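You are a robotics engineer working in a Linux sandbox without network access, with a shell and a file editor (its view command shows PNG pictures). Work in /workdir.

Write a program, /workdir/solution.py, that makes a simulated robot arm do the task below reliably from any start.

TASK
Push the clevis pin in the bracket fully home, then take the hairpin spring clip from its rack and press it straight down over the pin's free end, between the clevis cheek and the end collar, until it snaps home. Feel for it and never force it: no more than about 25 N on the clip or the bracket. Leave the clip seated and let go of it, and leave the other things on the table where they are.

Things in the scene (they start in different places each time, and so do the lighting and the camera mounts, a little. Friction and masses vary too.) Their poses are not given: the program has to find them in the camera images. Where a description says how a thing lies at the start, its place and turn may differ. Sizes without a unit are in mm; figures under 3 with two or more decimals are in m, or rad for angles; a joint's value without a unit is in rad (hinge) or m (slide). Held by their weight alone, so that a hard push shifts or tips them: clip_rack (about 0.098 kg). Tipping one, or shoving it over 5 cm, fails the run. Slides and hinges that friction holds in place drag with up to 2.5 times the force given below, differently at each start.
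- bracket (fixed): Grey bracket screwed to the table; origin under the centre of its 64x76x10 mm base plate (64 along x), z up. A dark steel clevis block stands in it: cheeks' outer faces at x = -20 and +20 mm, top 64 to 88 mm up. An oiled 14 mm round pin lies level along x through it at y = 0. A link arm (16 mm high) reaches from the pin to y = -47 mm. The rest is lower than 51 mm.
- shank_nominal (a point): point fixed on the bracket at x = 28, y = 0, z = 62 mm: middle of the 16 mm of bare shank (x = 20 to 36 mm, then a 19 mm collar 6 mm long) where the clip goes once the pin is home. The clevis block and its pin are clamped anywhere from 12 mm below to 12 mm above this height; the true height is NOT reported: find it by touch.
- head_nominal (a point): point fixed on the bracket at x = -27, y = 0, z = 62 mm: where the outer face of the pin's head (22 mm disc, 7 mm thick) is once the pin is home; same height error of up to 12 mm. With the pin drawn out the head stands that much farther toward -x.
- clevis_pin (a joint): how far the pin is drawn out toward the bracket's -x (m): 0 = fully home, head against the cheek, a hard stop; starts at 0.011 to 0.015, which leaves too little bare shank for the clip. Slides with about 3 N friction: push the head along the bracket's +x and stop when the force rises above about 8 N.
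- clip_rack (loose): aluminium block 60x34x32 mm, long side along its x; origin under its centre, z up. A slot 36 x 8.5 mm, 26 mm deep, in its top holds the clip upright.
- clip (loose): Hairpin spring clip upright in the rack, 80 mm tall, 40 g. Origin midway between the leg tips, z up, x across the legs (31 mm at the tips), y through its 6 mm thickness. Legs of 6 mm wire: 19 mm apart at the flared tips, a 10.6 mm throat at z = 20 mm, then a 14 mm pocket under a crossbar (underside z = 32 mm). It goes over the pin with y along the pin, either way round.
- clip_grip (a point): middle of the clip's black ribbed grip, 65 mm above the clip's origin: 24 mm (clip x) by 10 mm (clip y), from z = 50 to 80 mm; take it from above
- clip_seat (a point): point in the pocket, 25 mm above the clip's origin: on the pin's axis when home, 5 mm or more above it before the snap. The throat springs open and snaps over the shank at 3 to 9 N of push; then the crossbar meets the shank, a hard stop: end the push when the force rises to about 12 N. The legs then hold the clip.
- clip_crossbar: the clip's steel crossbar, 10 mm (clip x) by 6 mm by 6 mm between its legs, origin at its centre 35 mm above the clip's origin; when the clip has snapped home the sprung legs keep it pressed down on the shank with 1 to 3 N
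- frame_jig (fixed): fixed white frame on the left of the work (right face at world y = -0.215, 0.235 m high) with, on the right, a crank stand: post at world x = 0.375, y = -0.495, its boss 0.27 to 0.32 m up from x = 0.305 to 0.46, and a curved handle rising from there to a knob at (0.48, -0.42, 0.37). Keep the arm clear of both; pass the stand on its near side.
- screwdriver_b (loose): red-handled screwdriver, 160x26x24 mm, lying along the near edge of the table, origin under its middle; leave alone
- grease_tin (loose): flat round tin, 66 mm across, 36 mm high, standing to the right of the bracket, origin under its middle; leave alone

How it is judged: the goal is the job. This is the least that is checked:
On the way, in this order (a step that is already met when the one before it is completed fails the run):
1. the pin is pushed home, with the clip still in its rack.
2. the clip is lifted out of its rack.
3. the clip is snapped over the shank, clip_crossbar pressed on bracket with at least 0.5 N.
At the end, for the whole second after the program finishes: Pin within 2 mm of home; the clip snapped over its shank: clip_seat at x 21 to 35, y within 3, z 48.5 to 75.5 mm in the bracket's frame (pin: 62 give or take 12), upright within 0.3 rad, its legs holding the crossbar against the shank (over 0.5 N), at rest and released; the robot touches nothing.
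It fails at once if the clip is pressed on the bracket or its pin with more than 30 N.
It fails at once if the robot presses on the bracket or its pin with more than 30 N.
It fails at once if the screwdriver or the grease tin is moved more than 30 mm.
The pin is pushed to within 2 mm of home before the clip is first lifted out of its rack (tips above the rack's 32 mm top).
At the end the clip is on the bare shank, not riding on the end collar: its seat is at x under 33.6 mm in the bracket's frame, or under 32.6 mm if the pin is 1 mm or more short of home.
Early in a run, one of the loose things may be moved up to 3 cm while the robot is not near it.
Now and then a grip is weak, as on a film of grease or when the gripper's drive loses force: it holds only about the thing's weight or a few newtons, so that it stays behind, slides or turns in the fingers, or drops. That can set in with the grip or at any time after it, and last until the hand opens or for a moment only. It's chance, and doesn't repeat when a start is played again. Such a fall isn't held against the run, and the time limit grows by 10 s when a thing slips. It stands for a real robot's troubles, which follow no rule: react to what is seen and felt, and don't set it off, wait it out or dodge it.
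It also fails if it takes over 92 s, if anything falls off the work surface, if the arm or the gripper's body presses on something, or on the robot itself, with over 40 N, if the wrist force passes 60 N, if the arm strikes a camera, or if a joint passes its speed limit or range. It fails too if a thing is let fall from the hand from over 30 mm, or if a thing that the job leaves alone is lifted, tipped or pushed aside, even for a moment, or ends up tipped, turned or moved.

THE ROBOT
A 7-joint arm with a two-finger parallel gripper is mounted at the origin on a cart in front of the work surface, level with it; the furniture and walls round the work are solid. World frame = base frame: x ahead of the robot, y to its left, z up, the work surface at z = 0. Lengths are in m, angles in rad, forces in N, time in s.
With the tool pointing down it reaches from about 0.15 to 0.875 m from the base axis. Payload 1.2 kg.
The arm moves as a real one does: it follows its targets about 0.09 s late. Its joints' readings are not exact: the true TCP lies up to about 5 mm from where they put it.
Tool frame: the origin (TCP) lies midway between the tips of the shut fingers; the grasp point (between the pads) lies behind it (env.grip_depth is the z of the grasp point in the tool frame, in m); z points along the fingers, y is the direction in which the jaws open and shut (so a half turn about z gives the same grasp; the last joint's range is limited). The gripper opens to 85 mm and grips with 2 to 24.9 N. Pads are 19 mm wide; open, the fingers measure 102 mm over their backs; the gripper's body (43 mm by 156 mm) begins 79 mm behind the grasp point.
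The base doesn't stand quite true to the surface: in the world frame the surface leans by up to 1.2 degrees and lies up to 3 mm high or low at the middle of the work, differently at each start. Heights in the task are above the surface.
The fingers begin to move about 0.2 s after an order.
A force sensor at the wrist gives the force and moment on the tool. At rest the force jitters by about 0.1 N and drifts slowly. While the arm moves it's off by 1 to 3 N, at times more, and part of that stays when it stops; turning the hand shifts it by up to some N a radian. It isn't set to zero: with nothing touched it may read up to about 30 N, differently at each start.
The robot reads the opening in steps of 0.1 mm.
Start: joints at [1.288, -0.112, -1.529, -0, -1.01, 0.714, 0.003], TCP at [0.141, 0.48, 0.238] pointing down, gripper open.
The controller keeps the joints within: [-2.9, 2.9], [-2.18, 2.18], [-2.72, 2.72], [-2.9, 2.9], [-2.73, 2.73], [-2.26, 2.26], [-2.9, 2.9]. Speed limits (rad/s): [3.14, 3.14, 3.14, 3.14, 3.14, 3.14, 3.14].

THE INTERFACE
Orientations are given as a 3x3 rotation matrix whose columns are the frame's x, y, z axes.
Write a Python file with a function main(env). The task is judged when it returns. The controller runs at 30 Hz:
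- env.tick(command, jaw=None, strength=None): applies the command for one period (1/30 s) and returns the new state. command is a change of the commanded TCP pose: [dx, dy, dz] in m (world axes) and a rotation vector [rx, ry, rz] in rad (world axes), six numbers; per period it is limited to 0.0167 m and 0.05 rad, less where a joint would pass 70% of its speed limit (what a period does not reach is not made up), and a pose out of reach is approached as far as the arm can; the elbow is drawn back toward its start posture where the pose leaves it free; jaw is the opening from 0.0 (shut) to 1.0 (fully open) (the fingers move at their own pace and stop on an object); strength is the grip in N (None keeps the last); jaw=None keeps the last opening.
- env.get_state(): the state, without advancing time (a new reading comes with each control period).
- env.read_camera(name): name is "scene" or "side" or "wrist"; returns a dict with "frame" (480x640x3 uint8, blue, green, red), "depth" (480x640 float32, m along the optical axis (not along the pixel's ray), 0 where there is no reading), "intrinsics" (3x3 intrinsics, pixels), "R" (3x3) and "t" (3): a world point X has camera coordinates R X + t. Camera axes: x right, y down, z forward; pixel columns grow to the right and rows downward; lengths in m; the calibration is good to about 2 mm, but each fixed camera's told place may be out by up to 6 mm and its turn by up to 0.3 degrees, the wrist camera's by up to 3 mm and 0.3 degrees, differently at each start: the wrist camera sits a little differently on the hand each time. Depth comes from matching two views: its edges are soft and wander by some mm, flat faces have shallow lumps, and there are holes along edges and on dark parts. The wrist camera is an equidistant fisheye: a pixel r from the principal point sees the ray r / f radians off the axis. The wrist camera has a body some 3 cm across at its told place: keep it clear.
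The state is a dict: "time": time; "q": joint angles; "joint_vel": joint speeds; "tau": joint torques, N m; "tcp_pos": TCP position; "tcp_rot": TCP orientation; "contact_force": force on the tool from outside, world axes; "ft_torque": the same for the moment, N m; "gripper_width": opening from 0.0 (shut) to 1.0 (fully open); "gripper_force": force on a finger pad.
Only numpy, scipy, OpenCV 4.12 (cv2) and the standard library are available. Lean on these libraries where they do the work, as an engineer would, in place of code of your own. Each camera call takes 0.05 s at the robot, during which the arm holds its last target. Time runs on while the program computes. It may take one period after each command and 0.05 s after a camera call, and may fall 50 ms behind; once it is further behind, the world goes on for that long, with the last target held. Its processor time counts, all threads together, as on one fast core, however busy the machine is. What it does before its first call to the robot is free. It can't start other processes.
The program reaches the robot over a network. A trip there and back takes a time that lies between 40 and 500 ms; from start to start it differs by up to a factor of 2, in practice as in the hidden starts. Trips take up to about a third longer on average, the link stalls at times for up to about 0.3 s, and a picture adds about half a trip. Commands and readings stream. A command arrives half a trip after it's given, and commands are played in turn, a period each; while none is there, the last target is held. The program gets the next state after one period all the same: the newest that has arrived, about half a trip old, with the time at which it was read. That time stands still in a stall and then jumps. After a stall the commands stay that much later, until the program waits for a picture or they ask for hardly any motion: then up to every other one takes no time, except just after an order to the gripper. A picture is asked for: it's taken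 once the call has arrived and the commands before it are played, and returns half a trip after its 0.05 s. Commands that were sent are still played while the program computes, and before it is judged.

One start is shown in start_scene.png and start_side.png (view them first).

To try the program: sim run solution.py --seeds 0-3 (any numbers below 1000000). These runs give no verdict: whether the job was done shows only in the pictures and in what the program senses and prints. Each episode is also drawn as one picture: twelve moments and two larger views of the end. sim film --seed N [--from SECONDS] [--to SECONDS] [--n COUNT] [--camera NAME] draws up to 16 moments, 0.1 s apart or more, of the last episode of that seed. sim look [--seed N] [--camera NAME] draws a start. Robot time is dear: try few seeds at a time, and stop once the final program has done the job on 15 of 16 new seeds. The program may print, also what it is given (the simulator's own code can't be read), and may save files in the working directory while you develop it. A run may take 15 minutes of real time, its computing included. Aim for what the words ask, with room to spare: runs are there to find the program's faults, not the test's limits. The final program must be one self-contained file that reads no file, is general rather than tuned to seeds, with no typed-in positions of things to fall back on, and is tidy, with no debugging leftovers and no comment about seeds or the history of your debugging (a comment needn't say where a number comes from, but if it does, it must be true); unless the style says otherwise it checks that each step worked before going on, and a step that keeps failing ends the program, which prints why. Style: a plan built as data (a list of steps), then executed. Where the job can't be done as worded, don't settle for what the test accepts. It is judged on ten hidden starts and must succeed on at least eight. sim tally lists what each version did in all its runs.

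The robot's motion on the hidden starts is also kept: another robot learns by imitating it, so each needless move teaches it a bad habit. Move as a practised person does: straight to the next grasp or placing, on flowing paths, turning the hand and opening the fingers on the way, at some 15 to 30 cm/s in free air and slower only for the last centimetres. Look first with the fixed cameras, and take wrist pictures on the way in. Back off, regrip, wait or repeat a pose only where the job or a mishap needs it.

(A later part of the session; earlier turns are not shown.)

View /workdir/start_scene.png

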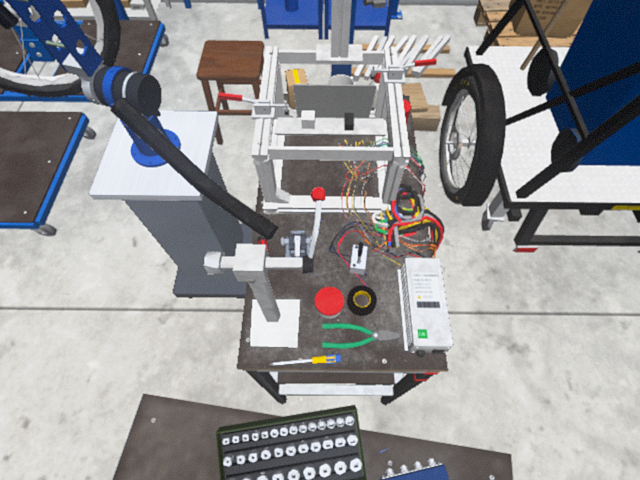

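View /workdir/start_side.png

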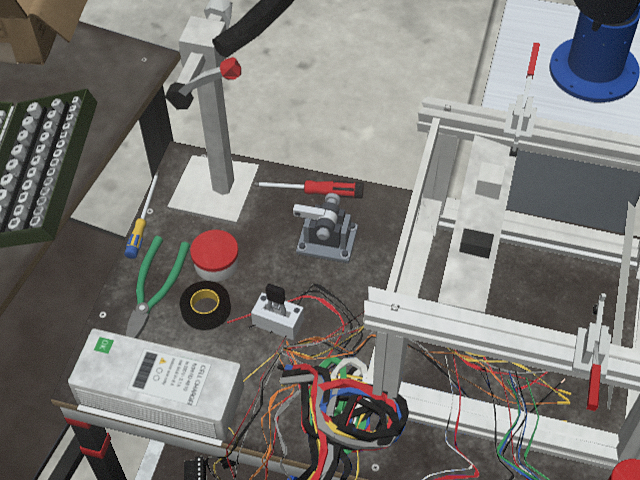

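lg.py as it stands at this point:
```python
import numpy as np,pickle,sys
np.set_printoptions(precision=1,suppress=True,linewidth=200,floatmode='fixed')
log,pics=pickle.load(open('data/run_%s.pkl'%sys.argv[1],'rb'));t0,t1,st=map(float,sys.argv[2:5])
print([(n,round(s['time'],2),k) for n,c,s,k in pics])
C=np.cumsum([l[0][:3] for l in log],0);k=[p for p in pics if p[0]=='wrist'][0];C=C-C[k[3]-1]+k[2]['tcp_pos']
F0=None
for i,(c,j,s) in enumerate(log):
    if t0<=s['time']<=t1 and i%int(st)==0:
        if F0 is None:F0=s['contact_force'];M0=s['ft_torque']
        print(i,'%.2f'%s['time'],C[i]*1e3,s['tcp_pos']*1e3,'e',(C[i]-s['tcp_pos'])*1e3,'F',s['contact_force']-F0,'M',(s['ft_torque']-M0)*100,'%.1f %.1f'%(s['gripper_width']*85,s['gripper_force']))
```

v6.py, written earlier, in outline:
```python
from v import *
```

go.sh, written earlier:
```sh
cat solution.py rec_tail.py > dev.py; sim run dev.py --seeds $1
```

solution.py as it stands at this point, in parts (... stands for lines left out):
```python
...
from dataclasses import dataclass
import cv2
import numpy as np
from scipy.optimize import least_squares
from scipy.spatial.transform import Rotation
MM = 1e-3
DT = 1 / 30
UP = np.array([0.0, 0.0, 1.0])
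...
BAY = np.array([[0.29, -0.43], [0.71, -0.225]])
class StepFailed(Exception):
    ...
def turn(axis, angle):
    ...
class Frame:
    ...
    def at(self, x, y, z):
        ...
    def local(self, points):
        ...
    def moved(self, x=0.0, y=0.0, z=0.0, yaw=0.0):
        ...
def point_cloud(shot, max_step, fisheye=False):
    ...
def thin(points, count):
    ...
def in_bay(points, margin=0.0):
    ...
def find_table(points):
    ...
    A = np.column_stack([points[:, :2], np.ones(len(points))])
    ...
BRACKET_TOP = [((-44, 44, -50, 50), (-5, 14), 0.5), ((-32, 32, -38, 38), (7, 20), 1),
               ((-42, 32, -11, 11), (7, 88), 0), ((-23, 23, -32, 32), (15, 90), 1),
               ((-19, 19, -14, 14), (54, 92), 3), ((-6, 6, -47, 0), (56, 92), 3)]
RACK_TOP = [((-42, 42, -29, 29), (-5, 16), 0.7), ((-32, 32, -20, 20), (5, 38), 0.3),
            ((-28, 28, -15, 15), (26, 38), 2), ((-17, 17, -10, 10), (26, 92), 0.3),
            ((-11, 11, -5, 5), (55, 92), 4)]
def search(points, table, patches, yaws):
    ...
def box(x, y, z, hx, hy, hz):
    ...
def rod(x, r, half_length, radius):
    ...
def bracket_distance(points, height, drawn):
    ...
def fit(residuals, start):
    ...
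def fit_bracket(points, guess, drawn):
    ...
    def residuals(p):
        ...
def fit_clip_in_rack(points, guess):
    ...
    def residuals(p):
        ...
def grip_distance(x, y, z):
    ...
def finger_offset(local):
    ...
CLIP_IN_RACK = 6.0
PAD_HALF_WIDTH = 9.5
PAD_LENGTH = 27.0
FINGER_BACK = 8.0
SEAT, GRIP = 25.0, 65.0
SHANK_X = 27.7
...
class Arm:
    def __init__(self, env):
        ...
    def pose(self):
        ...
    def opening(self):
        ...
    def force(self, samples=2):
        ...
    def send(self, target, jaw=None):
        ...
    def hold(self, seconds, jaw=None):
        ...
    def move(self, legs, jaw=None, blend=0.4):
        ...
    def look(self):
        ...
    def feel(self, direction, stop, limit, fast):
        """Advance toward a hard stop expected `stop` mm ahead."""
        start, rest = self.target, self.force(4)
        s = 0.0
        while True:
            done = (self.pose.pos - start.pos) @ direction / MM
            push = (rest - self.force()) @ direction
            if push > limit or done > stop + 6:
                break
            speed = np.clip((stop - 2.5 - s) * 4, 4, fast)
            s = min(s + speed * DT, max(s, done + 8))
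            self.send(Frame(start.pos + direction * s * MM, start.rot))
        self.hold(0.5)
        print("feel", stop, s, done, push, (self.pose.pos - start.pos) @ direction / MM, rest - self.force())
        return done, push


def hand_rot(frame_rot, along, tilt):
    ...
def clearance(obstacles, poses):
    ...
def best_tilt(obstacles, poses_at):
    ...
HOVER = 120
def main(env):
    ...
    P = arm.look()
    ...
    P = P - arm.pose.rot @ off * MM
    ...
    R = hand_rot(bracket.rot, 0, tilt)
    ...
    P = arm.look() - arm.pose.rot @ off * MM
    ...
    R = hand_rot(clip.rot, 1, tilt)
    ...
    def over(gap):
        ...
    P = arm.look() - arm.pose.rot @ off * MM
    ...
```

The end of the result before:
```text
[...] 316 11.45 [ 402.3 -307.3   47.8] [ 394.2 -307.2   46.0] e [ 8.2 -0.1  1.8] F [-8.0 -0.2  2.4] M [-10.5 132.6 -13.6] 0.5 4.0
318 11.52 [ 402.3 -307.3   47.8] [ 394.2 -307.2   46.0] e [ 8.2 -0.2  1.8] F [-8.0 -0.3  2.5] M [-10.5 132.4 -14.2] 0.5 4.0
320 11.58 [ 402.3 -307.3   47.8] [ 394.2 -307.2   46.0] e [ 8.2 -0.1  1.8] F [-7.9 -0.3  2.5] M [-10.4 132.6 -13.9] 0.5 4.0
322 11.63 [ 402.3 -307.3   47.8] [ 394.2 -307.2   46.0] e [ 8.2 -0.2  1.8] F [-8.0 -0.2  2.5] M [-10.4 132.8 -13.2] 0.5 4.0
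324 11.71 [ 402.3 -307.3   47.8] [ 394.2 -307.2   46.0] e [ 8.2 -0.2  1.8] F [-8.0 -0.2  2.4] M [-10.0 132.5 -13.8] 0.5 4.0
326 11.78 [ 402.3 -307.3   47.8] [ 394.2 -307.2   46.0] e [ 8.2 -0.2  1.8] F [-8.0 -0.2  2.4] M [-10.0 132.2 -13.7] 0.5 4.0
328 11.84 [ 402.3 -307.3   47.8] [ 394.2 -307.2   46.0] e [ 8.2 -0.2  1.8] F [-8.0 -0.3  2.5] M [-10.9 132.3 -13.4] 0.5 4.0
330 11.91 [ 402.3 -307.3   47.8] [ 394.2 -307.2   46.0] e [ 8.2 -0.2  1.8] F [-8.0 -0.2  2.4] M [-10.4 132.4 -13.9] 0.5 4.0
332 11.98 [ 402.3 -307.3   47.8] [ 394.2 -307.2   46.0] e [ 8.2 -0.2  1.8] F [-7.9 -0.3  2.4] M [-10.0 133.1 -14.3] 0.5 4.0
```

```bash
cd /workdir; python3 - <<'E'
s=open('solution.py').read()
s=s.replace("        while True:\n            done","        for _ in range(200):\n            done").replace("np.clip((stop - 2.5 - s) * 4, 4, fast)","np.clip((stop - 2 - done) * 3, 10, fast)").replace("done + 8","done + 20")
open('solution.py','w').write(s)
E
sh go.sh 1; python3 lg.py 2563 5.2 30 3
```

```text
seed 1: ran (22.12 s, 0.27 s of it while the program computed)
  peaks (forces smoothed over 0.04 s; joint_speed as a share of its limit): {'wrist_N': 16.45, 'joint_speed': 0.41}
  printed:
    id 2563
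    tilt 6.000000000000001 27.417660686900106
    sync [3.4857 2.0363 5.0791]
    finger [ 2.0886  2.9748 -1.6448]
    bracket [ 0.4286 -0.3034 -0.0028] 56.965089305427945 13.530271802039058 0.9801916932907349
    feel 18.53027180203906 32.13432550735726 17.73357466316521 11.260337323271713 17.667486391405163 [12.9808  1.5021 -5.2869]
    tilt 2.0 29.30186829920227
    bracket2 (np.float64(57.17939254129), np.float64(0.6883826172820904), np.float64(0.9716825814948963))
    clip [ 0.5673 -0.3307  0.0007] [ 3.5861 -0.097   7.0508] 0.7851892 0.9452149791955617
    grip 9.872134247222878 24.778285324573517
    bracket3 [-1.1558 -0.2691  0.1684] 57.26784117823173 0.4019637011140821 0.961939840392879
    feel 24 31.571707729948216 24.971999521981562 12.272822527294435 25.17587428597899 [  2.3247  -2.0841 -16.7697]
seed 1 drawn, picture: /workdir/pics/film_21_1.png
1 run
[('side', 0.18, 0), ('scene', 0.47, 0), ('wrist', 5.28, 133), ('wrist', 11.12, 297), ('wrist', 15.31, 412), ('wrist', 18.79, 508), ('wrist', 20.75, 558)]
135 5.47 [ 381.5 -315.3  125.8] [ 381.8 -315.1  127.2] e [-0.3 -0.2 -1.4] F [0.0 0.0 0.0] M [0.0 0.0 0.0] 0.5 0.0
138 5.57 [ 380.8 -314.5  117.0] [ 381.9 -315.0  127.1] e [ -1.1   0.5 -10.1] F [0.2 0.1 0.2] M [ 0.5  0.1 -0.1] 0.5 0.0
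141 5.67 [ 379.6 -313.2  102.6] [ 382.1 -315.1  126.3] e [ -2.5   1.9 -23.7] F [0.1 0.1 0.3] M [-0.6  0.3 -0.5] 0.5 0.0
144 5.76 [ 378.4 -311.9   87.9] [ 382.1 -314.9  121.7] e [ -3.8   3.1 -33.8] F [-0.1  0.1  0.3] M [-1.6 -0.3 -0.6] 0.5 0.0
147 5.87 [ 377.5 -310.9   75.2] [ 380.6 -313.3  107.9] e [ -3.2   2.4 -32.7] F [ 0.3 -0.1  0.1] M [-0.9  0.0 -0.8] 0.5 0.0
150 5.97 [ 377.1 -310.6   66.0] [ 378.8 -311.5   91.3] e [ -1.7   0.9 -25.3] F [-0.9 -0.3 -0.4] M [-0.1  0.6 -0.8] 0.5 0.0
153 6.07 [ 376.9 -310.6   58.0] [ 377.7 -310.3   79.4] e [ -0.7  -0.2 -21.4] F [ 0.4 -0.6  0.6] M [ 0.2  0.1 -1.3] 0.5 0.0
156 6.17 [ 376.8 -310.5   51.3] [ 377.2 -309.9   68.4] e [ -0.5  -0.6 -17.1] F [-0.1 -0.1 -0.1] M [ 0.3  0.4 -0.8] 0.5 0.0
159 6.28 [ 376.7 -310.5   48.6] [ 377.4 -310.0   60.4] e [ -0.7  -0.5 -11.8] F [0.1 0.0 0.2] M [-1.2 -0.9 -1.0] 0.5 0.0
162 6.38 [ 377.4 -310.4   48.4] [ 377.2 -309.9   53.2] e [ 0.2 -0.5 -4.8] F [-0.3  0.2 -0.4] M [-0.5 -0.4 -0.9] 0.5 0.0
165 6.47 [ 379.4 -310.2   48.3] [ 376.9 -309.6   48.8] e [ 2.5 -0.5 -0.5] F [ 0.4 -0.1 -0.6] M [ 0.2 -0.2 -1.4] 0.5 0.0
168 6.57 [ 381.3 -309.9   48.3] [ 377.1 -309.8   48.0] e [ 4.2 -0.1  0.3] F [0.0 0.1 0.1] M [-0.8  1.0 -1.7] 0.5 0.0
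171 6.67 [ 383.3 -309.7   48.2] [ 377.9 -309.2   46.6] e [ 5.4 -0.5  1.7] F [-0.1 -0.2 -0.0] M [ 0.2  0.2 -0.3] 0.5 0.0
174 6.77 [ 385.3 -309.4   48.2] [ 378.6 -308.2   45.4] e [ 6.7 -1.2  2.8] F [-0.1 -0.1 -0.1] M [ 0.3  0.9 -1.1] 0.5 0.0
177 6.88 [ 387.3 -309.2   48.1] [ 381.4 -308.4   46.0] e [ 5.9 -0.8  2.2] F [ 0.3 -0.0 -0.1] M [-0.7 -0.3 -0.9] 0.5 0.0
180 6.97 [ 389.3 -308.9   48.1] [ 381.7 -308.3   46.2] e [ 7.6 -0.6  1.9] F [-2.0 -0.3  0.1] M [-7.3 33.6 -4.5] 0.5 1.0
183 7.08 [ 391.3 -308.7   48.1] [ 381.6 -308.4   46.3] e [ 9.6 -0.2  1.8] F [-3.6  0.7  0.7] M [10.6 63.5 -7.7] 0.5 1.8
186 7.17 [ 393.2 -308.4   48.0] [ 381.7 -308.6   46.2] e [11.5  0.2  1.8] F [-6.8  0.0  1.6] M [ -6.5 111.6 -12.5] 0.5 3.2
189 7.28 [ 395.2 -308.2   48.0] [ 383.6 -308.4   46.2] e [11.6  0.2  1.8] F [-6.5 -0.2  1.4] M [  0.3 111.0 -12.0] 0.5 3.3
192 7.38 [ 397.2 -307.9   47.9] [ 385.5 -308.1   46.1] e [11.7  0.2  1.8] F [-6.8  0.1  1.8] M [  0.2 113.2 -12.6] 0.5 3.3
195 7.47 [ 399.2 -307.7   47.9] [ 387.5 -307.9   46.1] e [11.7  0.2  1.8] F [-6.7  0.2  2.0] M [  0.7 112.1 -11.3] 0.5 3.3
198 7.57 [ 400.6 -307.5   47.8] [ 389.4 -307.7   46.1] e [11.3  0.2  1.8] F [-6.9  0.0  1.6] M [ -0.3 112.8 -12.0] 0.5 3.3
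201 7.67 [ 401.6 -307.3   47.8] [ 391.5 -307.4   46.0] e [10.1  0.1  1.8] F [-6.4 -0.3  1.7] M [ -0.6 112.2 -12.4] 0.5 3.3
204 7.78 [ 402.6 -307.2   47.8] [ 393.3 -307.2   46.0] e [ 9.3 -0.0  1.8] F [-6.4  0.0  2.0] M [ -0.5 110.2 -12.1] 0.5 3.2
207 7.86 [ 403.6 -307.1   47.8] [ 394.2 -307.1   46.0] e [ 9.4 -0.0  1.8] F [-6.9 -0.2  1.8] M [ -7.8 116.4 -12.5] 0.5 3.4
210 7.97 [ 404.6 -307.0   47.8] [ 394.2 -307.1   46.0] e [10.4  0.1  1.8] F [-7.8 -0.5  2.7] M [-12.3 135.2 -14.9] 0.5 4.0
213 8.06 [ 405.6 -306.8   47.7] [ 394.2 -307.0   46.0] e [11.5  0.2  1.7] F [-8.8 -0.4  3.3] M [-15.0 148.7 -15.7] 0.5 4.4
216 8.18 [ 406.6 -306.7   47.7] [ 394.1 -307.0   45.9] e [12.5  0.3  1.8] F [-9.6 -0.7  3.8] M [-19.4 165.1 -17.6] 0.5 4.9
219 8.26 [ 407.6 -306.6   47.7] [ 394.1 -307.0   45.8] e [13.5  0.4  1.9] F [-10.4  -1.0   4.0] M [-22.2 176.3 -19.2] 0.5 5.3
222 8.37 [ 408.6 -306.5   47.7] [ 394.1 -307.0   45.7] e [14.5  0.5  1.9] F [-11.3  -1.2   4.5] M [-26.5 190.5 -20.0] 0.5 5.7
225 8.45 [ 408.6 -306.5   47.7] [ 394.1 -307.0   45.6] e [14.5  0.5  2.0] F [-11.7  -1.2   4.6] M [-29.8 201.2 -21.4] 0.5 6.1
228 8.57 [ 408.6 -306.5   47.7] [ 394.0 -307.0   45.5] e [14.6  0.5  2.2] F [-12.8  -1.5   5.0] M [-34.1 217.0 -22.6] 0.5 6.6
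231 8.68 [ 408.6 -306.5   47.7] [ 394.0 -307.0   45.4] e [14.6  0.5  2.3] F [-12.9  -1.4   5.1] M [-32.6 219.0 -22.0] 0.5 6.6
234 8.76 [ 408.6 -306.5   47.7] [ 394.0 -306.9   45.4] e [14.6  0.5  2.3] F [-12.9  -1.4   5.2] M [-32.4 219.6 -22.6] 0.5 6.6
237 8.87 [ 408.6 -306.5   47.7] [ 394.0 -307.0   45.4] e [14.6  0.5  2.3] F [-13.0  -1.4   5.2] M [-32.8 219.5 -23.2] 0.5 6.6
240 8.97 [ 408.0 -306.5   47.7] [ 394.0 -307.0   45.4] e [14.0  0.4  2.3] F [-13.0  -1.4   5.1] M [-33.3 219.6 -22.1] 0.5 6.6
243 9.07 [ 405.1 -306.9   48.1] [ 394.0 -307.0   45.4] e [11.1  0.0  2.7] F [-13.0  -1.5   5.1] M [-32.4 220.0 -22.7] 0.5 6.6
246 9.17 [ 400.4 -307.5   48.7] [ 394.0 -306.9   45.4] e [ 6.4 -0.6  3.3] F [-13.0  -1.5   5.1] M [-32.6 219.9 -22.6] 0.5 6.6
249 9.27 [ 395.5 -308.1   49.3] [ 394.0 -307.0   45.5] e [ 1.4 -1.2  3.8] F [-11.7  -0.8   0.5] M [-16.3 200.0 -20.1] 0.5 5.9
252 9.38 [ 391.2 -308.7   52.5] [ 394.1 -307.1   45.6] e [-2.9 -1.6  6.9] F [-7.6 -0.2 -2.3] M [  4.8 127.6 -13.1] 0.5 3.7
255 9.47 [ 389.7 -309.0   65.2] [ 394.4 -308.2   47.0] e [-4.7 -0.8 18.2] F [-4.5  0.5 -1.5] M [ 5.8 76.0 -8.9] 0.5 2.2
258 9.57 [ 390.0 -309.2   84.6] [ 394.8 -309.6   50.2] e [-4.8  0.4 34.4] F [-1.7 -0.3 -0.9] M [-6.8 35.4 -5.1] 0.5 1.0
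261 9.67 [ 391.2 -309.4  103.9] [ 394.2 -307.6   57.4] e [-3.0 -1.8 46.5] F [ 1.0 -0.4 -1.1] M [-0.9 -3.8 -0.9] 0.5 0.0
264 9.77 [ 400.2 -310.7  116.0] [ 391.6 -306.8   73.2] e [ 8.6 -3.9 42.7] F [0.1 0.1 0.1] M [ 0.4  1.1 -1.2] 0.5 0.0
267 9.87 [ 419.6 -313.4  118.4] [ 392.6 -307.8   94.4] e [27.0 -5.6 24.0] F [0.7 0.1 0.4] M [-0.1  0.9 -0.9] 0.5 0.0
270 9.97 [ 441.4 -316.4  118.6] [ 396.9 -309.9  112.2] e [44.5 -6.5  6.4] F [-1.3  0.3 -0.4] M [-0.0  6.4 -1.8] 0.5 0.0
273 10.07 [ 463.2 -319.4  118.8] [ 413.3 -313.0  121.2] e [49.9 -6.4 -2.3] F [0.5 0.2 0.5] M [-0.3  4.2 -2.5] 0.5 0.0
276 10.18 [ 485.0 -322.4  119.1] [ 434.0 -315.7  121.9] e [51.0 -6.7 -2.8] F [0.1 0.8 0.6] M [ 0.0  1.4 -4.2] 0.5 0.0
279 10.28 [ 506.8 -325.4  119.3] [ 455.5 -318.5  121.8] e [51.2 -6.9 -2.5] F [ 0.7 -1.1  0.6] M [-0.2  2.9 -5.9] 0.5 0.0
282 10.38 [ 528.6 -328.4  119.5] [ 477.3 -321.5  121.9] e [51.3 -6.9 -2.4] F [ 0.8 -0.0  0.1] M [-0.4  2.9 -7.5] 0.5 0.0
285 10.47 [ 550.3 -331.4  119.7] [ 497.3 -324.2  122.2] e [53.1 -7.1 -2.5] F [ 0.6 -0.1  0.0] M [-0.1  4.2 -8.7] 0.5 0.0
288 10.57 [ 568.5 -333.9  119.9] [ 519.0 -327.2  122.4] e [49.5 -6.6 -2.5] F [ 0.5  0.5 -1.1] M [ 0.4  3.8 -9.3] 0.5 0.0
291 10.68 [ 575.8 -334.9  119.9] [ 542.6 -330.5  122.7] e [33.2 -4.4 -2.8] F [-0.1 -0.2 -0.0] M [  0.5   4.7 -11.8] 0.5 0.0
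294 10.76 [ 576.3 -334.9  120.0] [ 560.3 -333.2  122.8] e [16.0 -1.8 -2.9] F [ 0.3  1.3 -0.9] M [  1.2   4.2 -15.3] 0.5 0.0
297 11.23 [ 576.3 -334.9  120.0] [ 577.1 -332.8  120.5] e [-0.7 -2.2 -0.6] F [0.9 0.5 0.1] M [  1.1   4.8 -13.7] 0.5 0.0
300 11.32 [ 576.3 -334.9  120.0] [ 576.0 -334.0  120.0] e [ 0.3 -1.0 -0.1] F [ 0.8  0.9 -0.1] M [  1.7   6.0 -13.5] 0.5 0.0
303 11.43 [ 576.3 -334.9  120.0] [ 575.1 -336.1  119.7] e [1.2 1.2 0.2] F [ 0.5 -0.0 -0.2] M [ -2.1   7.5 -13.7] 0.5 0.0
306 11.53 [ 576.3 -334.9  119.9] [ 575.5 -335.8  119.5] e [0.8 0.9 0.3] F [ 1.0  0.5 -0.0] M [  2.2   5.2 -14.0] 0.5 0.0
309 11.62 [ 575.6 -334.6  117.2] [ 575.5 -336.3  119.6] e [ 0.0  1.7 -2.4] F [ 0.7  0.2 -0.1] M [ -0.0   6.1 -13.8] 6.6 0.0
312 11.73 [ 573.2 -333.5  108.4] [ 575.8 -336.2  119.6] e [ -2.6   2.7 -11.2] F [ 0.9  0.4 -0.2] M [  0.7   5.4 -13.3] 19.9 0.0
315 11.82 [ 570.5 -332.2   97.2] [ 576.5 -336.3  119.5] e [ -6.1   4.0 -22.4] F [0.8 0.6 0.1] M [  1.7   6.4 -13.8] 31.5 0.0
318 11.93 [ 569.2 -331.7   86.6] [ 577.9 -336.6  115.0] e [ -8.7   5.0 -28.3] F [1.6 0.1 1.0] M [ -1.3   1.6 -13.1] 35.4 0.0
321 12.03 [ 568.9 -331.6   76.6] [ 572.8 -333.4  103.4] e [ -3.9   1.8 -26.8] F [ 1.8 -0.0  0.1] M [  1.2   4.4 -13.0] 35.9 0.0
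324 12.12 [ 568.7 -331.5   66.6] [ 570.2 -331.6   91.1] e [ -1.6   0.1 -24.5] F [ 1.3  0.6 -0.6] M [  0.2   4.1 -12.3] 35.9 0.0
327 12.22 [ 568.5 -331.4   58.0] [ 569.5 -331.1   80.3] e [ -1.0  -0.3 -22.3] F [0.5 1.0 0.8] M [  0.8   4.3 -12.1] 35.9 0.0
330 12.33 [ 568.4 -331.4   54.4] [ 569.2 -330.9   69.2] e [ -0.8  -0.5 -14.8] F [ 1.3 -0.1 -0.1] M [  0.2   4.0 -12.0] 35.9 0.0
333 12.41 [ 568.4 -331.4   54.2] [ 568.9 -330.8   62.0] e [-0.5 -0.6 -7.8] F [0.5 0.2 0.5] M [  0.4   3.7 -13.0] 35.9 0.0
336 12.53 [ 568.4 -331.4   54.2] [ 568.3 -330.4   54.5] e [ 0.1 -1.0 -0.4] F [0.5 0.5 0.0] M [  0.9   3.9 -12.7] 35.9 0.0
339 12.63 [ 568.4 -331.4   54.2] [ 568.7 -330.7   53.6] e [-0.3 -0.7  0.6] F [0.7 0.5 0.4] M [  0.5   3.9 -12.1] 35.9 0.0
342 12.73 [ 568.4 -331.4   54.2] [ 568.9 -330.8   53.6] e [-0.6 -0.6  0.6] F [0.6 0.5 0.2] M [  0.1   3.6 -12.2] 35.9 0.0
345 12.82 [ 568.4 -331.4   54.2] [ 568.9 -330.8   53.5] e [-0.5 -0.6  0.6] F [0.6 0.6 0.1] M [  0.5   4.1 -12.2] 30.8 0.0
348 12.93 [ 568.4 -331.4   54.2] [ 568.8 -330.8   53.5] e [-0.5 -0.6  0.6] F [0.7 0.5 0.1] M [  0.6   3.9 -11.9] 18.7 0.0
351 13.03 [ 568.4 -331.4   54.2] [ 569.3 -331.0   53.6] e [-0.9 -0.4  0.6] F [0.7 0.4 0.4] M [  0.5   4.7 -12.5] 9.9 24.8
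354 13.12 [ 568.4 -331.4   54.2] [ 569.2 -331.0   53.5] e [-0.9 -0.4  0.6] F [0.8 0.4 0.5] M [ -0.0   3.6 -12.3] 9.9 24.8
357 13.23 [ 568.4 -331.4   54.2] [ 569.2 -331.0   53.5] e [-0.9 -0.4  0.6] F [0.7 0.4 0.7] M [ -0.4   3.6 -12.5] 9.9 24.8
360 13.33 [ 568.4 -331.4   54.2] [ 569.2 -331.0   53.5] e [-0.9 -0.4  0.7] F [0.7 0.4 0.8] M [  0.2   3.5 -12.4] 9.9 24.8
363 13.43 [ 568.4 -331.4   55.4] [ 569.2 -331.0   53.5] e [-0.8 -0.4  1.9] F [0.8 0.4 0.8] M [ -0.3   2.3 -12.5] 9.9 24.8
366 13.53 [ 568.5 -331.4   60.4] [ 569.1 -330.9   53.5] e [-0.6 -0.5  6.9] F [0.9 0.3 0.8] M [ -3.0  -1.5 -12.2] 9.9 24.8
369 13.62 [ 568.7 -331.5   69.2] [ 568.9 -330.8   53.5] e [-0.2 -0.7 15.7] F [1.5 0.0 0.6] M [ -7.1  -8.5 -11.7] 9.9 24.8
372 13.73 [ 568.9 -331.6   79.5] [ 566.5 -329.5   54.2] e [ 2.4 -2.0 25.3] F [ 0.6  0.6 -0.9] M [ -0.1   2.4 -12.6] 9.9 24.8
375 13.82 [ 569.0 -331.6   92.4] [ 566.3 -329.4   59.4] e [ 2.7 -2.1 33.0] F [ 1.4  0.2 -1.8] M [ -0.6   3.5 -12.1] 9.9 24.8
378 13.93 [ 568.7 -331.5  109.3] [ 567.6 -330.2   71.7] e [ 1.1 -1.3 37.7] F [ 0.6  0.5 -0.6] M [ -0.2   3.8 -12.6] 9.9 24.8
381 14.03 [ 565.5 -330.6  125.9] [ 568.5 -330.8   85.1] e [-3.1  0.2 40.9] F [ 0.8  0.0 -0.8] M [  0.2   4.4 -11.5] 9.9 24.8
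384 14.13 [ 554.8 -327.7  135.0] [ 568.6 -330.9  101.3] e [-13.8   3.3  33.7] F [ 1.0  0.3 -0.7] M [  0.6   3.6 -12.1] 9.9 24.8
387 14.22 [ 537.4 -322.9  137.0] [ 568.1 -330.7  118.2] e [-30.6   7.9  18.9] F [0.6 0.1 1.2] M [ -0.8   1.3 -11.9] 9.9 24.8
390 14.32 [ 518.2 -317.5  137.1] [ 562.5 -329.0  133.4] e [-44.4  11.4   3.7] F [0.3 0.7 0.5] M [  0.5   4.4 -12.3] 9.9 24.8
393 14.43 [ 498.9 -312.2  137.1] [ 548.6 -324.5  141.5] e [-49.7  12.3  -4.4] F [ 0.7  0.9 -0.1] M [ -1.0   2.4 -10.4] 9.9 24.8
396 14.53 [ 480.2 -307.1  136.8] [ 529.8 -318.5  142.0] e [-49.6  11.4  -5.2] F [ 0.2  0.9 -1.0] M [-0.7  1.9 -8.5] 9.9 24.8
399 14.63 [ 466.1 -303.2  134.4] [ 509.0 -312.7  142.0] e [-43.0   9.5  -7.6] F [ 0.4  1.0 -0.2] M [ 1.2  4.9 -6.7] 9.9 24.8
402 14.71 [ 460.0 -301.5  130.1] [ 494.2 -309.4  141.9] e [-34.2   7.9 -11.8] F [ 0.3  0.6 -0.3] M [-1.2  0.9 -5.5] 9.9 24.8
405 14.82 [ 459.2 -301.3  127.5] [ 473.7 -305.2  141.0] e [-14.5   4.0 -13.5] F [ 0.2 -0.3 -0.2] M [-0.2  4.7 -2.5] 9.9 24.8
408 14.93 [ 459.2 -301.3  127.1] [ 463.5 -302.3  137.3] e [ -4.3   1.1 -10.2] F [-0.4 -0.3 -0.5] M [-1.4  4.2 -1.8] 9.9 24.8
411 15.03 [ 459.2 -301.3  127.1] [ 461.1 -301.5  132.8] e [-1.9  0.3 -5.7] F [ 0.4 -0.7 -0.4] M [-3.2 -0.8 -1.2] 9.9 24.8
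414 15.41 [ 459.1 -301.3  126.4] [ 459.8 -300.8  128.2] e [-0.6 -0.5 -1.8] F [ 0.3 -0.2 -0.4] M [-2.3 -0.5 -1.2] 9.9 24.8
417 15.51 [ 458.9 -301.3  122.9] [ 459.7 -300.8  128.0] e [-0.8 -0.5 -5.1] F [ 0.3 -0.1 -0.4] M [-3.2 -0.8 -1.6] 9.9 24.8
420 15.53 [ 458.4 -301.4  117.1] [ 459.7 -300.8  127.9] e [ -1.2  -0.6 -10.8] F [ 0.2 -0.1 -0.4] M [-2.1 -0.2 -1.1] 9.9 24.8
423 15.70 [ 458.0 -301.5  111.3] [ 459.4 -300.8  125.3] e [ -1.4  -0.6 -14.1] F [ 0.0 -0.5 -0.9] M [-2.7 -1.1 -1.1] 9.9 24.8
426 15.80 [ 457.7 -301.5  107.4] [ 459.6 -301.1  122.6] e [ -1.9  -0.4 -15.2] F [ 0.4 -0.2 -0.5] M [-2.9 -2.5 -0.2] 9.9 24.8
429 15.90 [ 457.6 -301.5  106.6] [ 458.7 -300.9  116.8] e [ -1.1  -0.7 -10.2] F [ 0.1 -0.1 -0.9] M [-1.7  0.7 -0.7] 9.9 24.8
432 16.01 [ 457.6 -301.5  105.2] [ 458.0 -300.8  110.2] e [-0.4 -0.7 -5.0] F [ 0.3 -0.6 -0.4] M [-2.7 -0.7 -0.8] 9.9 24.8
435 16.11 [ 457.5 -301.5  103.2] [ 457.6 -300.8  106.6] e [-0.0 -0.8 -3.3] F [-0.2 -0.6 -0.7] M [-1.9 -0.6 -1.1] 9.9 24.8
438 16.20 [ 457.5 -301.5  101.2] [ 457.9 -301.0  105.7] e [-0.4 -0.5 -4.5] F [-0.1 -0.1 -0.2] M [-2.5 -0.3 -0.5] 9.9 24.8
441 16.31 [ 457.4 -301.5   99.2] [ 458.0 -301.1  104.1] e [-0.6 -0.4 -4.8] F [ 0.2  0.2 -0.3] M [-2.3 -0.1 -1.3] 9.9 24.8
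444 16.40 [ 457.4 -301.5   97.2] [ 457.9 -301.0  102.2] e [-0.5 -0.5 -4.9] F [ 0.2 -0.1 -0.3] M [-2.9 -0.8 -1.0] 9.9 24.8
447 16.50 [ 457.3 -301.5   95.2] [ 457.9 -301.0  100.1] e [-0.5 -0.5 -4.9] F [ 0.0 -0.2 -0.5] M [-2.5 -0.4 -1.3] 9.9 24.8
450 16.60 [ 457.3 -301.5   93.2] [ 457.8 -300.9   98.1] e [-0.5 -0.5 -4.9] F [ 0.1 -0.1 -0.5] M [-2.4 -0.1 -1.4] 9.9 24.8
453 16.71 [ 457.3 -301.4   91.2] [ 457.8 -300.9   95.9] e [-0.5 -0.6 -4.7] F [ 0.0 -0.1 -0.4] M [-2.0 -1.0 -1.1] 9.9 24.8
456 16.79 [ 457.2 -301.4   89.2] [ 457.7 -300.8   94.3] e [-0.5 -0.6 -5.0] F [ 0.0 -0.0  0.1] M [ 0.5  0.4 -0.9] 9.9 24.8
459 16.90 [ 457.2 -301.4   87.2] [ 457.9 -300.8   92.6] e [-0.7 -0.6 -5.4] F [0.2 0.3 1.4] M [ 8.1  2.4 -1.0] 9.9 24.8
462 17.01 [ 457.1 -301.4   85.2] [ 458.3 -300.7   91.1] e [-1.2 -0.7 -5.8] F [-0.2  0.4  3.6] M [ 9.5  8.7 -0.7] 9.9 24.8
465 17.11 [ 457.1 -301.4   83.4] [ 459.1 -300.6   89.7] e [-2.0 -0.8 -6.3] F [-0.3  0.6  4.8] M [ 9.2  7.6 -1.7] 9.9 24.8
468 17.20 [ 457.0 -301.4   82.0] [ 459.8 -300.4   87.7] e [-2.8 -1.0 -5.7] F [0.2 0.3 3.3] M [-1.4 -1.0 -0.4] 9.9 24.8
471 17.30 [ 457.0 -301.4   81.0] [ 459.5 -300.3   83.4] e [-2.5 -1.0 -2.4] F [ 1.1 -0.9 -2.3] M [-12.0 -13.8  -0.6] 9.9 24.8
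474 17.40 [ 457.0 -301.4   80.0] [ 458.3 -300.8   82.0] e [-1.4 -0.6 -2.0] F [0.9 0.7 2.6] M [ 18.7 -15.3  -0.7] 9.9 24.8
477 17.48 [ 457.0 -301.4   79.0] [ 458.4 -300.6   81.9] e [-1.4 -0.7 -2.9] F [ 0.3 -0.1  3.8] M [-7.5  1.5 -1.6] 9.9 24.8
480 17.61 [ 456.9 -301.3   78.0] [ 458.4 -300.6   81.8] e [-1.4 -0.7 -3.8] F [0.1 0.1 6.4] M [-5.0  2.1 -1.5] 9.9 24.8
483 17.70 [ 456.9 -301.3   77.0] [ 458.4 -300.7   81.7] e [-1.4 -0.7 -4.7] F [-0.0  0.7  8.1] M [ 7.4  8.6 -1.5] 9.9 24.8
486 17.81 [ 456.9 -301.3   76.0] [ 458.4 -300.7   81.6] e [-1.5 -0.7 -5.6] F [-0.6  1.0 10.4] M [12.6 20.7 -1.9] 9.9 24.8
489 17.90 [ 456.9 -301.3   75.0] [ 458.4 -300.7   81.6] e [-1.5 -0.6 -6.6] F [-1.1  1.3 12.1] M [15.5 31.2 -2.9] 9.9 24.8
492 17.99 [ 456.9 -301.3   75.0] [ 458.4 -300.7   81.5] e [-1.6 -0.6 -6.5] F [-1.6  1.5 13.9] M [20.7 40.6 -2.7] 9.9 24.8
495 18.10 [ 456.9 -301.3   75.0] [ 458.7 -300.8   81.4] e [-1.8 -0.5 -6.4] F [-1.8  1.8 15.9] M [26.1 48.8 -2.9] 9.9 24.9
498 18.20 [ 456.9 -301.3   75.0] [ 458.8 -300.8   81.4] e [-1.9 -0.5 -6.4] F [-2.0  1.8 16.4] M [28.4 51.6 -3.2] 9.9 24.9
501 18.30 [ 456.9 -301.3   75.0] [ 458.8 -300.8   81.4] e [-1.9 -0.5 -6.4] F [-2.0  1.9 16.3] M [30.2 51.0 -3.2] 9.9 24.9
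504 18.40 [ 456.9 -301.3   75.0] [ 458.8 -300.8   81.4] e [-1.9 -0.5 -6.4] F [-2.0  1.8 16.3] M [29.7 51.1 -3.1] 9.9 24.9
507 18.51 [ 456.9 -301.3   75.0] [ 458.8 -300.8   81.4] e [-1.9 -0.5 -6.4] F [-2.1  1.8 16.3] M [29.2 51.6 -3.1] 9.9 24.9
510 18.88 [ 456.9 -301.3   75.0] [ 458.8 -300.8   81.4] e [-1.9 -0.5 -6.4] F [-2.1  1.8 16.3] M [29.6 52.9 -2.9] 9.9 24.9
513 18.98 [ 456.9 -301.3   75.0] [ 458.8 -300.8   81.4] e [-1.9 -0.5 -6.4] F [-2.2  1.8 16.4] M [30.6 52.5 -3.2] 9.9 24.9
516 19.08 [ 456.9 -301.3   75.0] [ 458.8 -300.8   81.4] e [-1.9 -0.5 -6.4] F [-2.2  1.9 16.4] M [30.0 53.3 -3.1] 9.9 24.9
519 19.19 [ 456.9 -301.3   75.0] [ 460.8 -302.0   78.4] e [-3.9  0.7 -3.4] F [ 1.6 -1.3 -0.8] M [ -8.2 -15.3  -1.1] 12.8 0.0
522 19.29 [ 456.9 -301.3   75.0] [ 455.2 -299.7   73.6] e [ 1.6 -1.6  1.4] F [ 0.2  0.4 -0.9] M [ 0.7  2.3 -2.0] 24.0 0.0
525 19.38 [ 456.9 -301.3   75.0] [ 455.2 -301.6   72.9] e [1.7 0.3 2.1] F [ 0.7 -0.2 -0.1] M [-2.8 -2.1 -1.5] 29.1 0.0
528 19.49 [ 456.9 -301.3   75.0] [ 453.5 -301.8   72.6] e [3.3 0.5 2.4] F [-0.1  0.1  0.1] M [-0.2  1.7 -1.1] 29.9 0.0
531 19.57 [ 456.9 -301.3   75.6] [ 454.0 -301.8   72.7] e [2.9 0.5 3.0] F [ 0.4 -0.1  0.0] M [-2.4 -2.1 -1.1] 30.0 0.0
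534 19.68 [ 457.0 -301.4   79.9] [ 453.6 -302.2   72.6] e [3.4 0.9 7.3] F [-0.3 -0.7 -0.1] M [-6.1 -0.4 -1.3] 30.0 0.0
537 19.78 [ 457.2 -301.4   89.2] [ 453.6 -302.0   72.6] e [ 3.6  0.5 16.6] F [ 0.3 -0.4 -0.0] M [-3.0 -0.9 -1.0] 30.0 0.0
540 19.89 [ 457.5 -301.5  101.0] [ 453.1 -301.5   72.7] e [ 4.4 -0.0 28.3] F [ 0.2 -0.0 -0.6] M [-3.3 -2.3 -0.7] 30.0 0.0
543 19.98 [ 457.8 -301.6  113.0] [ 452.1 -300.1   78.1] e [ 5.7 -1.5 34.9] F [-1.1  0.0 -0.7] M [-1.0  2.4 -1.2] 30.0 0.0
546 20.08 [ 458.0 -301.7  123.8] [ 454.9 -300.9   91.1] e [ 3.2 -0.8 32.8] F [-0.5  0.2 -0.2] M [-3.0 -0.9 -0.5] 30.0 0.0
549 20.18 [ 458.2 -301.7  130.5] [ 456.7 -301.1  105.2] e [ 1.5 -0.6 25.3] F [0.1 0.1 0.4] M [-2.9 -0.9 -1.1] 30.0 0.0
552 20.27 [ 458.2 -301.7  132.5] [ 457.7 -301.2  116.1] e [ 0.5 -0.5 16.4] F [ 1.0  0.6 -0.2] M [-2.8 -1.0 -1.0] 30.0 0.0
555 20.38 [ 458.2 -301.7  132.6] [ 458.7 -301.4  127.6] e [-0.5 -0.4  4.9] F [ 0.6 -0.4  0.4] M [-3.0 -0.9 -1.4] 30.0 0.0
```

```bash
cd /workdir; cat > wp.py <<'E'
from v6 import *
import sys
log,pics=pickle.load(open('data/run_%s.pkl'%sys.argv[1],'rb'))
W=[p for p in pics if p[0]=='wrist']
a=np.hstack([cv2.resize(p[1]['frame'][170:360,260:420],None,fx=2.4,fy=2.4,interpolation=cv2.INTER_CUBIC) for p in W[:5]])
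n,c,s,k=W[2];P=cloud(c,True);g=cv2.morphologyEx(c['depth'],cv2.MORPH_GRADIENT,np.ones((3,3)));m=(c['depth']>0)&(g<.008)
F=(P[m]-s['tcp_pos'])@s['tcp_rot']*1000;F=F[(abs(F[:,0])<30)&(abs(F[:,1])<30)&(F[:,2]<90)&(F[:,2]>-40)]*[1,1,-1]
b=np.hstack([plot(F,2,0,1,(-90,40),(-40,40),(-15,15)),plot(F,2,1,0,(-90,40),(-40,40),(-20,20))])
w=max(a.shape[1],b.shape[1]);cv2.imwrite('pics/a.png',np.vstack([cv2.copyMakeBorder(i,0,0,0,w-i.shape[1],0) for i in(a,b)]))
E
python3 wp.py 2563
```

View /workdir/pics/a.png

View /workdir/pics/film_21_1.png

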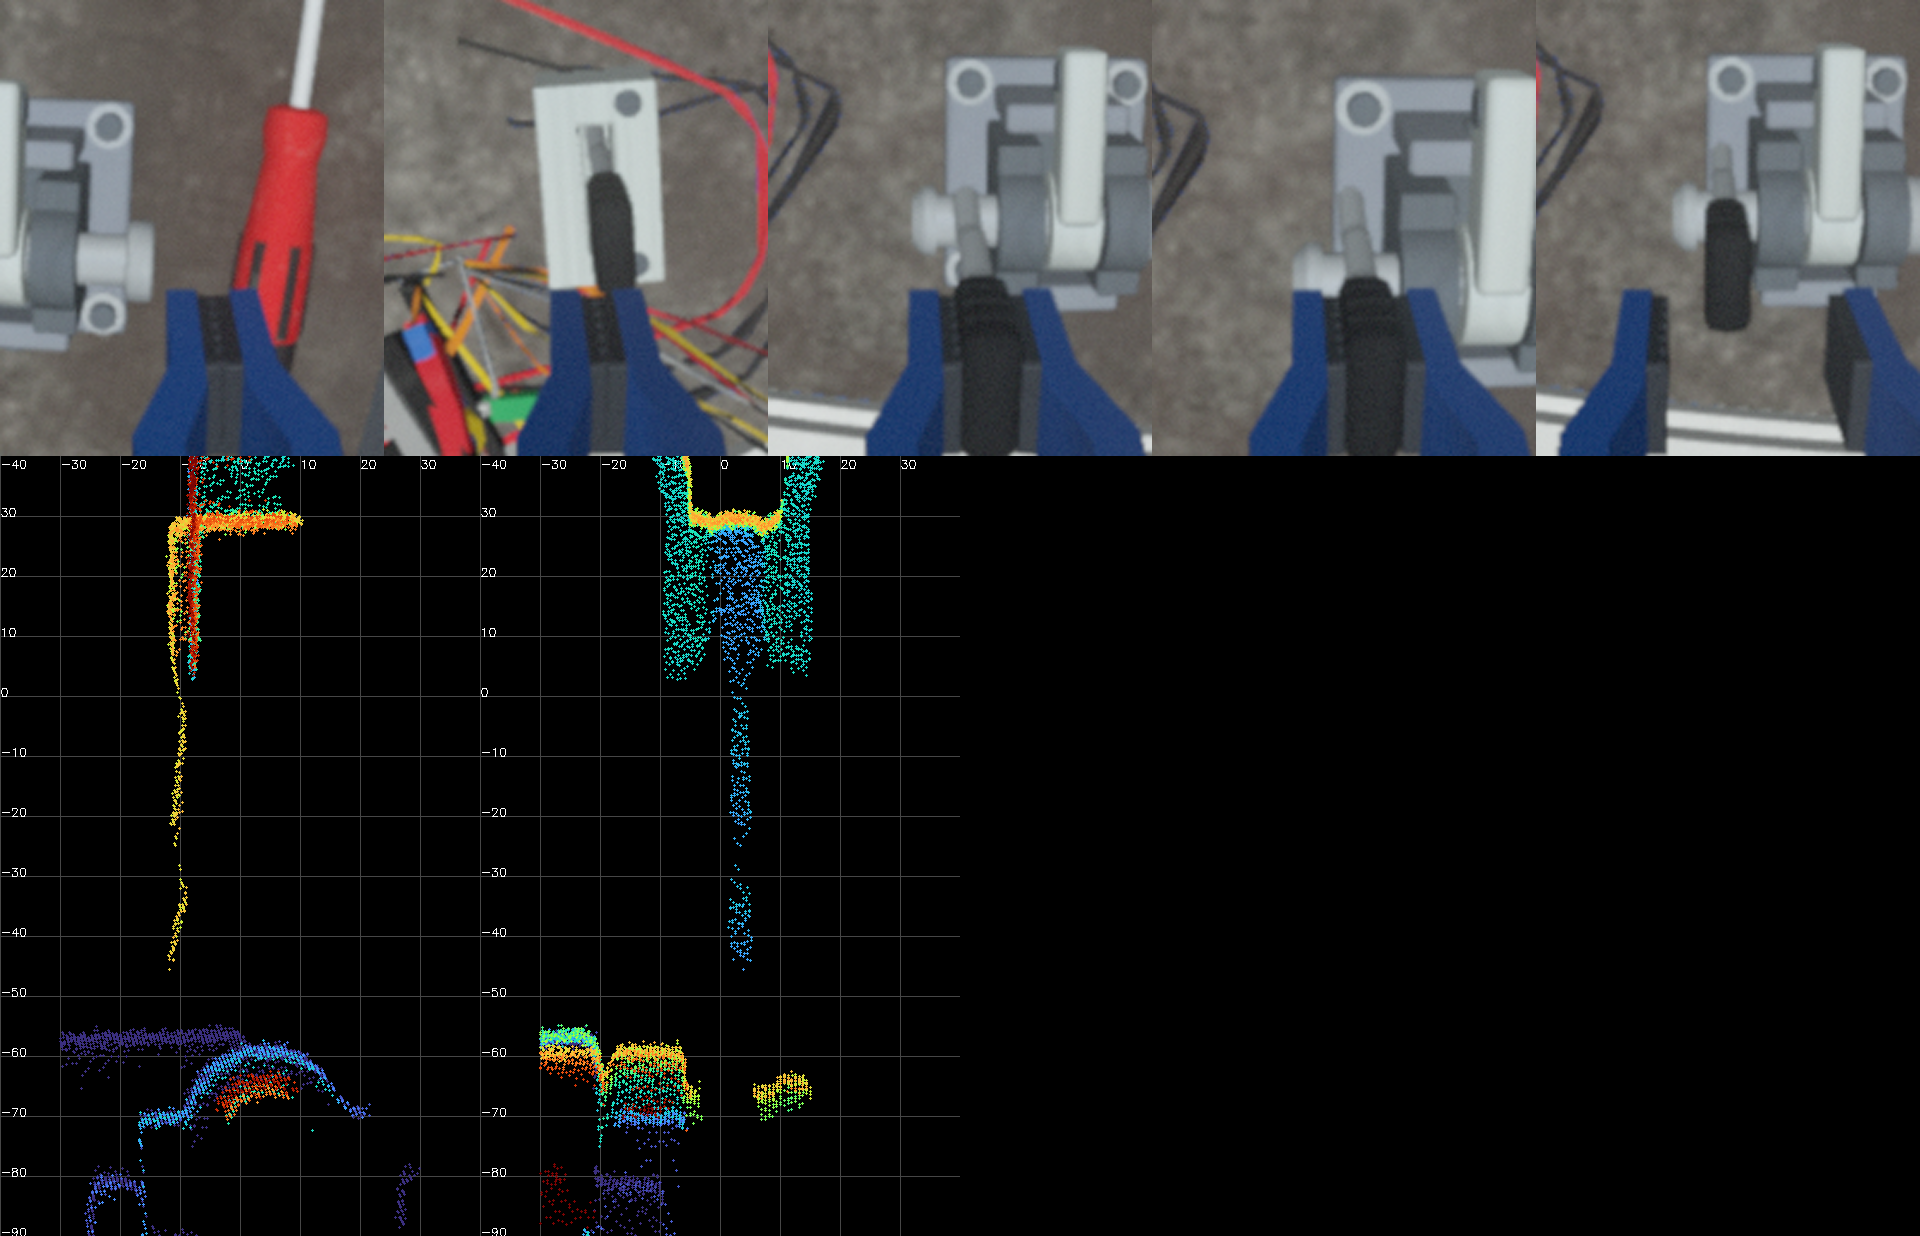

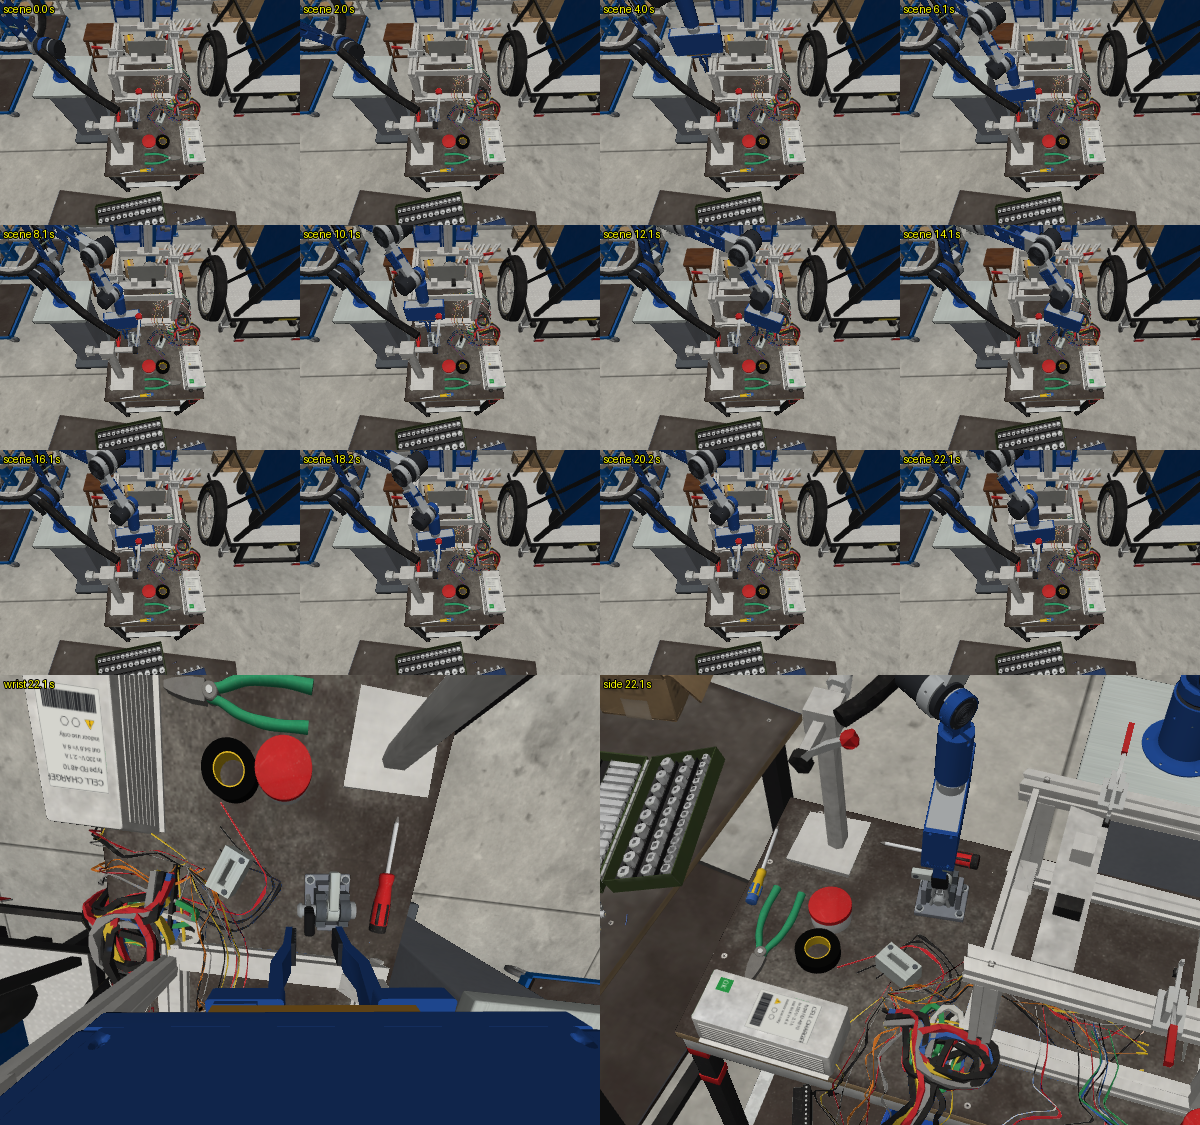

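```bash
cd /workdir; python3 - <<'E'
import pickle,numpy as np
np.set_printoptions(precision=4,suppress=True,linewidth=200)
log,pics=pickle.load(open('data/run_2563.pkl','rb'))
for n,c,s,k in pics: print(n,s['time'],s['tcp_pos'],s['tcp_rot'][:,2],s['tcp_rot'].T@(-c['R'].T@c['t']-s['tcp_pos']))
for l in log[:8]+log[120:137]: print(l[2]['time'],l[2]['tcp_pos'],l[0][:3])
E
```

```text
side 0.1833 [0.1372 0.477  0.2338] [-0.0067 -0.0122 -0.9999] [ 0.2863 -1.207  -0.9411]
scene 0.4667 [0.1373 0.477  0.2338] [-0.0066 -0.0122 -0.9999] [ 1.0738 -0.7086 -0.5605]
wrist 5.2833 [ 0.3816 -0.3155  0.1274] [ 0.0061 -0.1084 -0.9941] [-0.0727  0.0141 -0.1509]
wrist 11.1167 [ 0.5773 -0.3319  0.1212] [-0.0287 -0.0216 -0.9994] [-0.0731  0.0147 -0.1515]
wrist 15.3083 [ 0.4599 -0.3008  0.1286] [-0.0174 -0.0286 -0.9994] [-0.0728  0.0144 -0.1515]
wrist 18.7917 [ 0.4588 -0.3008  0.0814] [-0.0164 -0.0294 -0.9994] [-0.0726  0.0142 -0.1507]
wrist 20.75 [ 0.4584 -0.301   0.1322] [-0.0192 -0.0273 -0.9994] [-0.0726  0.0141 -0.1507]
0.5917 [0.1372 0.4771 0.2338] [ 0. -0.  0.]
0.625 [0.1372 0.477  0.2338] [ 0.     -0.0001  0.    ]
0.65 [0.1373 0.477  0.2338] [ 0.     -0.0003  0.0001]
0.7 [0.1372 0.4771 0.2338] [ 0.0001 -0.0007  0.0002]
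0.725 [0.1372 0.4771 0.2338] [ 0.0002 -0.0012  0.0003]
0.7583 [0.1372 0.477  0.2338] [ 0.0003 -0.0019  0.0005]
0.8 [0.1372 0.4771 0.2338] [ 0.0004 -0.0026  0.0007]
0.8333 [0.1373 0.4771 0.2338] [ 0.0005 -0.0035  0.001 ]
4.5917 [ 0.3857 -0.2977  0.1702] [-0.0005 -0.0013 -0.003 ]
4.625 [ 0.3851 -0.2999  0.1642] [-0.0004 -0.001  -0.0024]
4.6667 [ 0.3842 -0.3026  0.1571] [-0.0003 -0.0008 -0.0018]
4.7 [ 0.3833 -0.3047  0.1518] [-0.0002 -0.0005 -0.0013]
4.725 [ 0.3828 -0.3061  0.1481] [-0.0001 -0.0003 -0.0008]
4.7583 [ 0.3821 -0.3079  0.1436] [-0.0001 -0.0002 -0.0005]
4.7917 [ 0.3816 -0.3096  0.1396] [-0.     -0.0001 -0.0002]
4.825 [ 0.3813 -0.311   0.1362] [-0.     -0.     -0.0001]
4.8667 [ 0.3811 -0.3124  0.1329] [-0. -0. -0.]
4.9 [ 0.381  -0.3133  0.1309] [-0. -0. -0.]
4.9333 [ 0.381  -0.3139  0.1295] [0. 0. 0.]
4.95 [ 0.381  -0.3141  0.129 ] [0. 0. 0.]
5.0 [ 0.3812 -0.3148  0.128 ] [0. 0. 0.]
5.3833 [ 0.3818 -0.3153  0.1273] [-0.      0.     -0.0001]
5.4333 [ 0.3818 -0.3152  0.1272] [-0.      0.     -0.0004]
5.475 [ 0.3818 -0.3151  0.1272] [-0.0001  0.0001 -0.0011]
5.5083 [ 0.3819 -0.3151  0.1271] [-0.0002  0.0002 -0.002 ]
```

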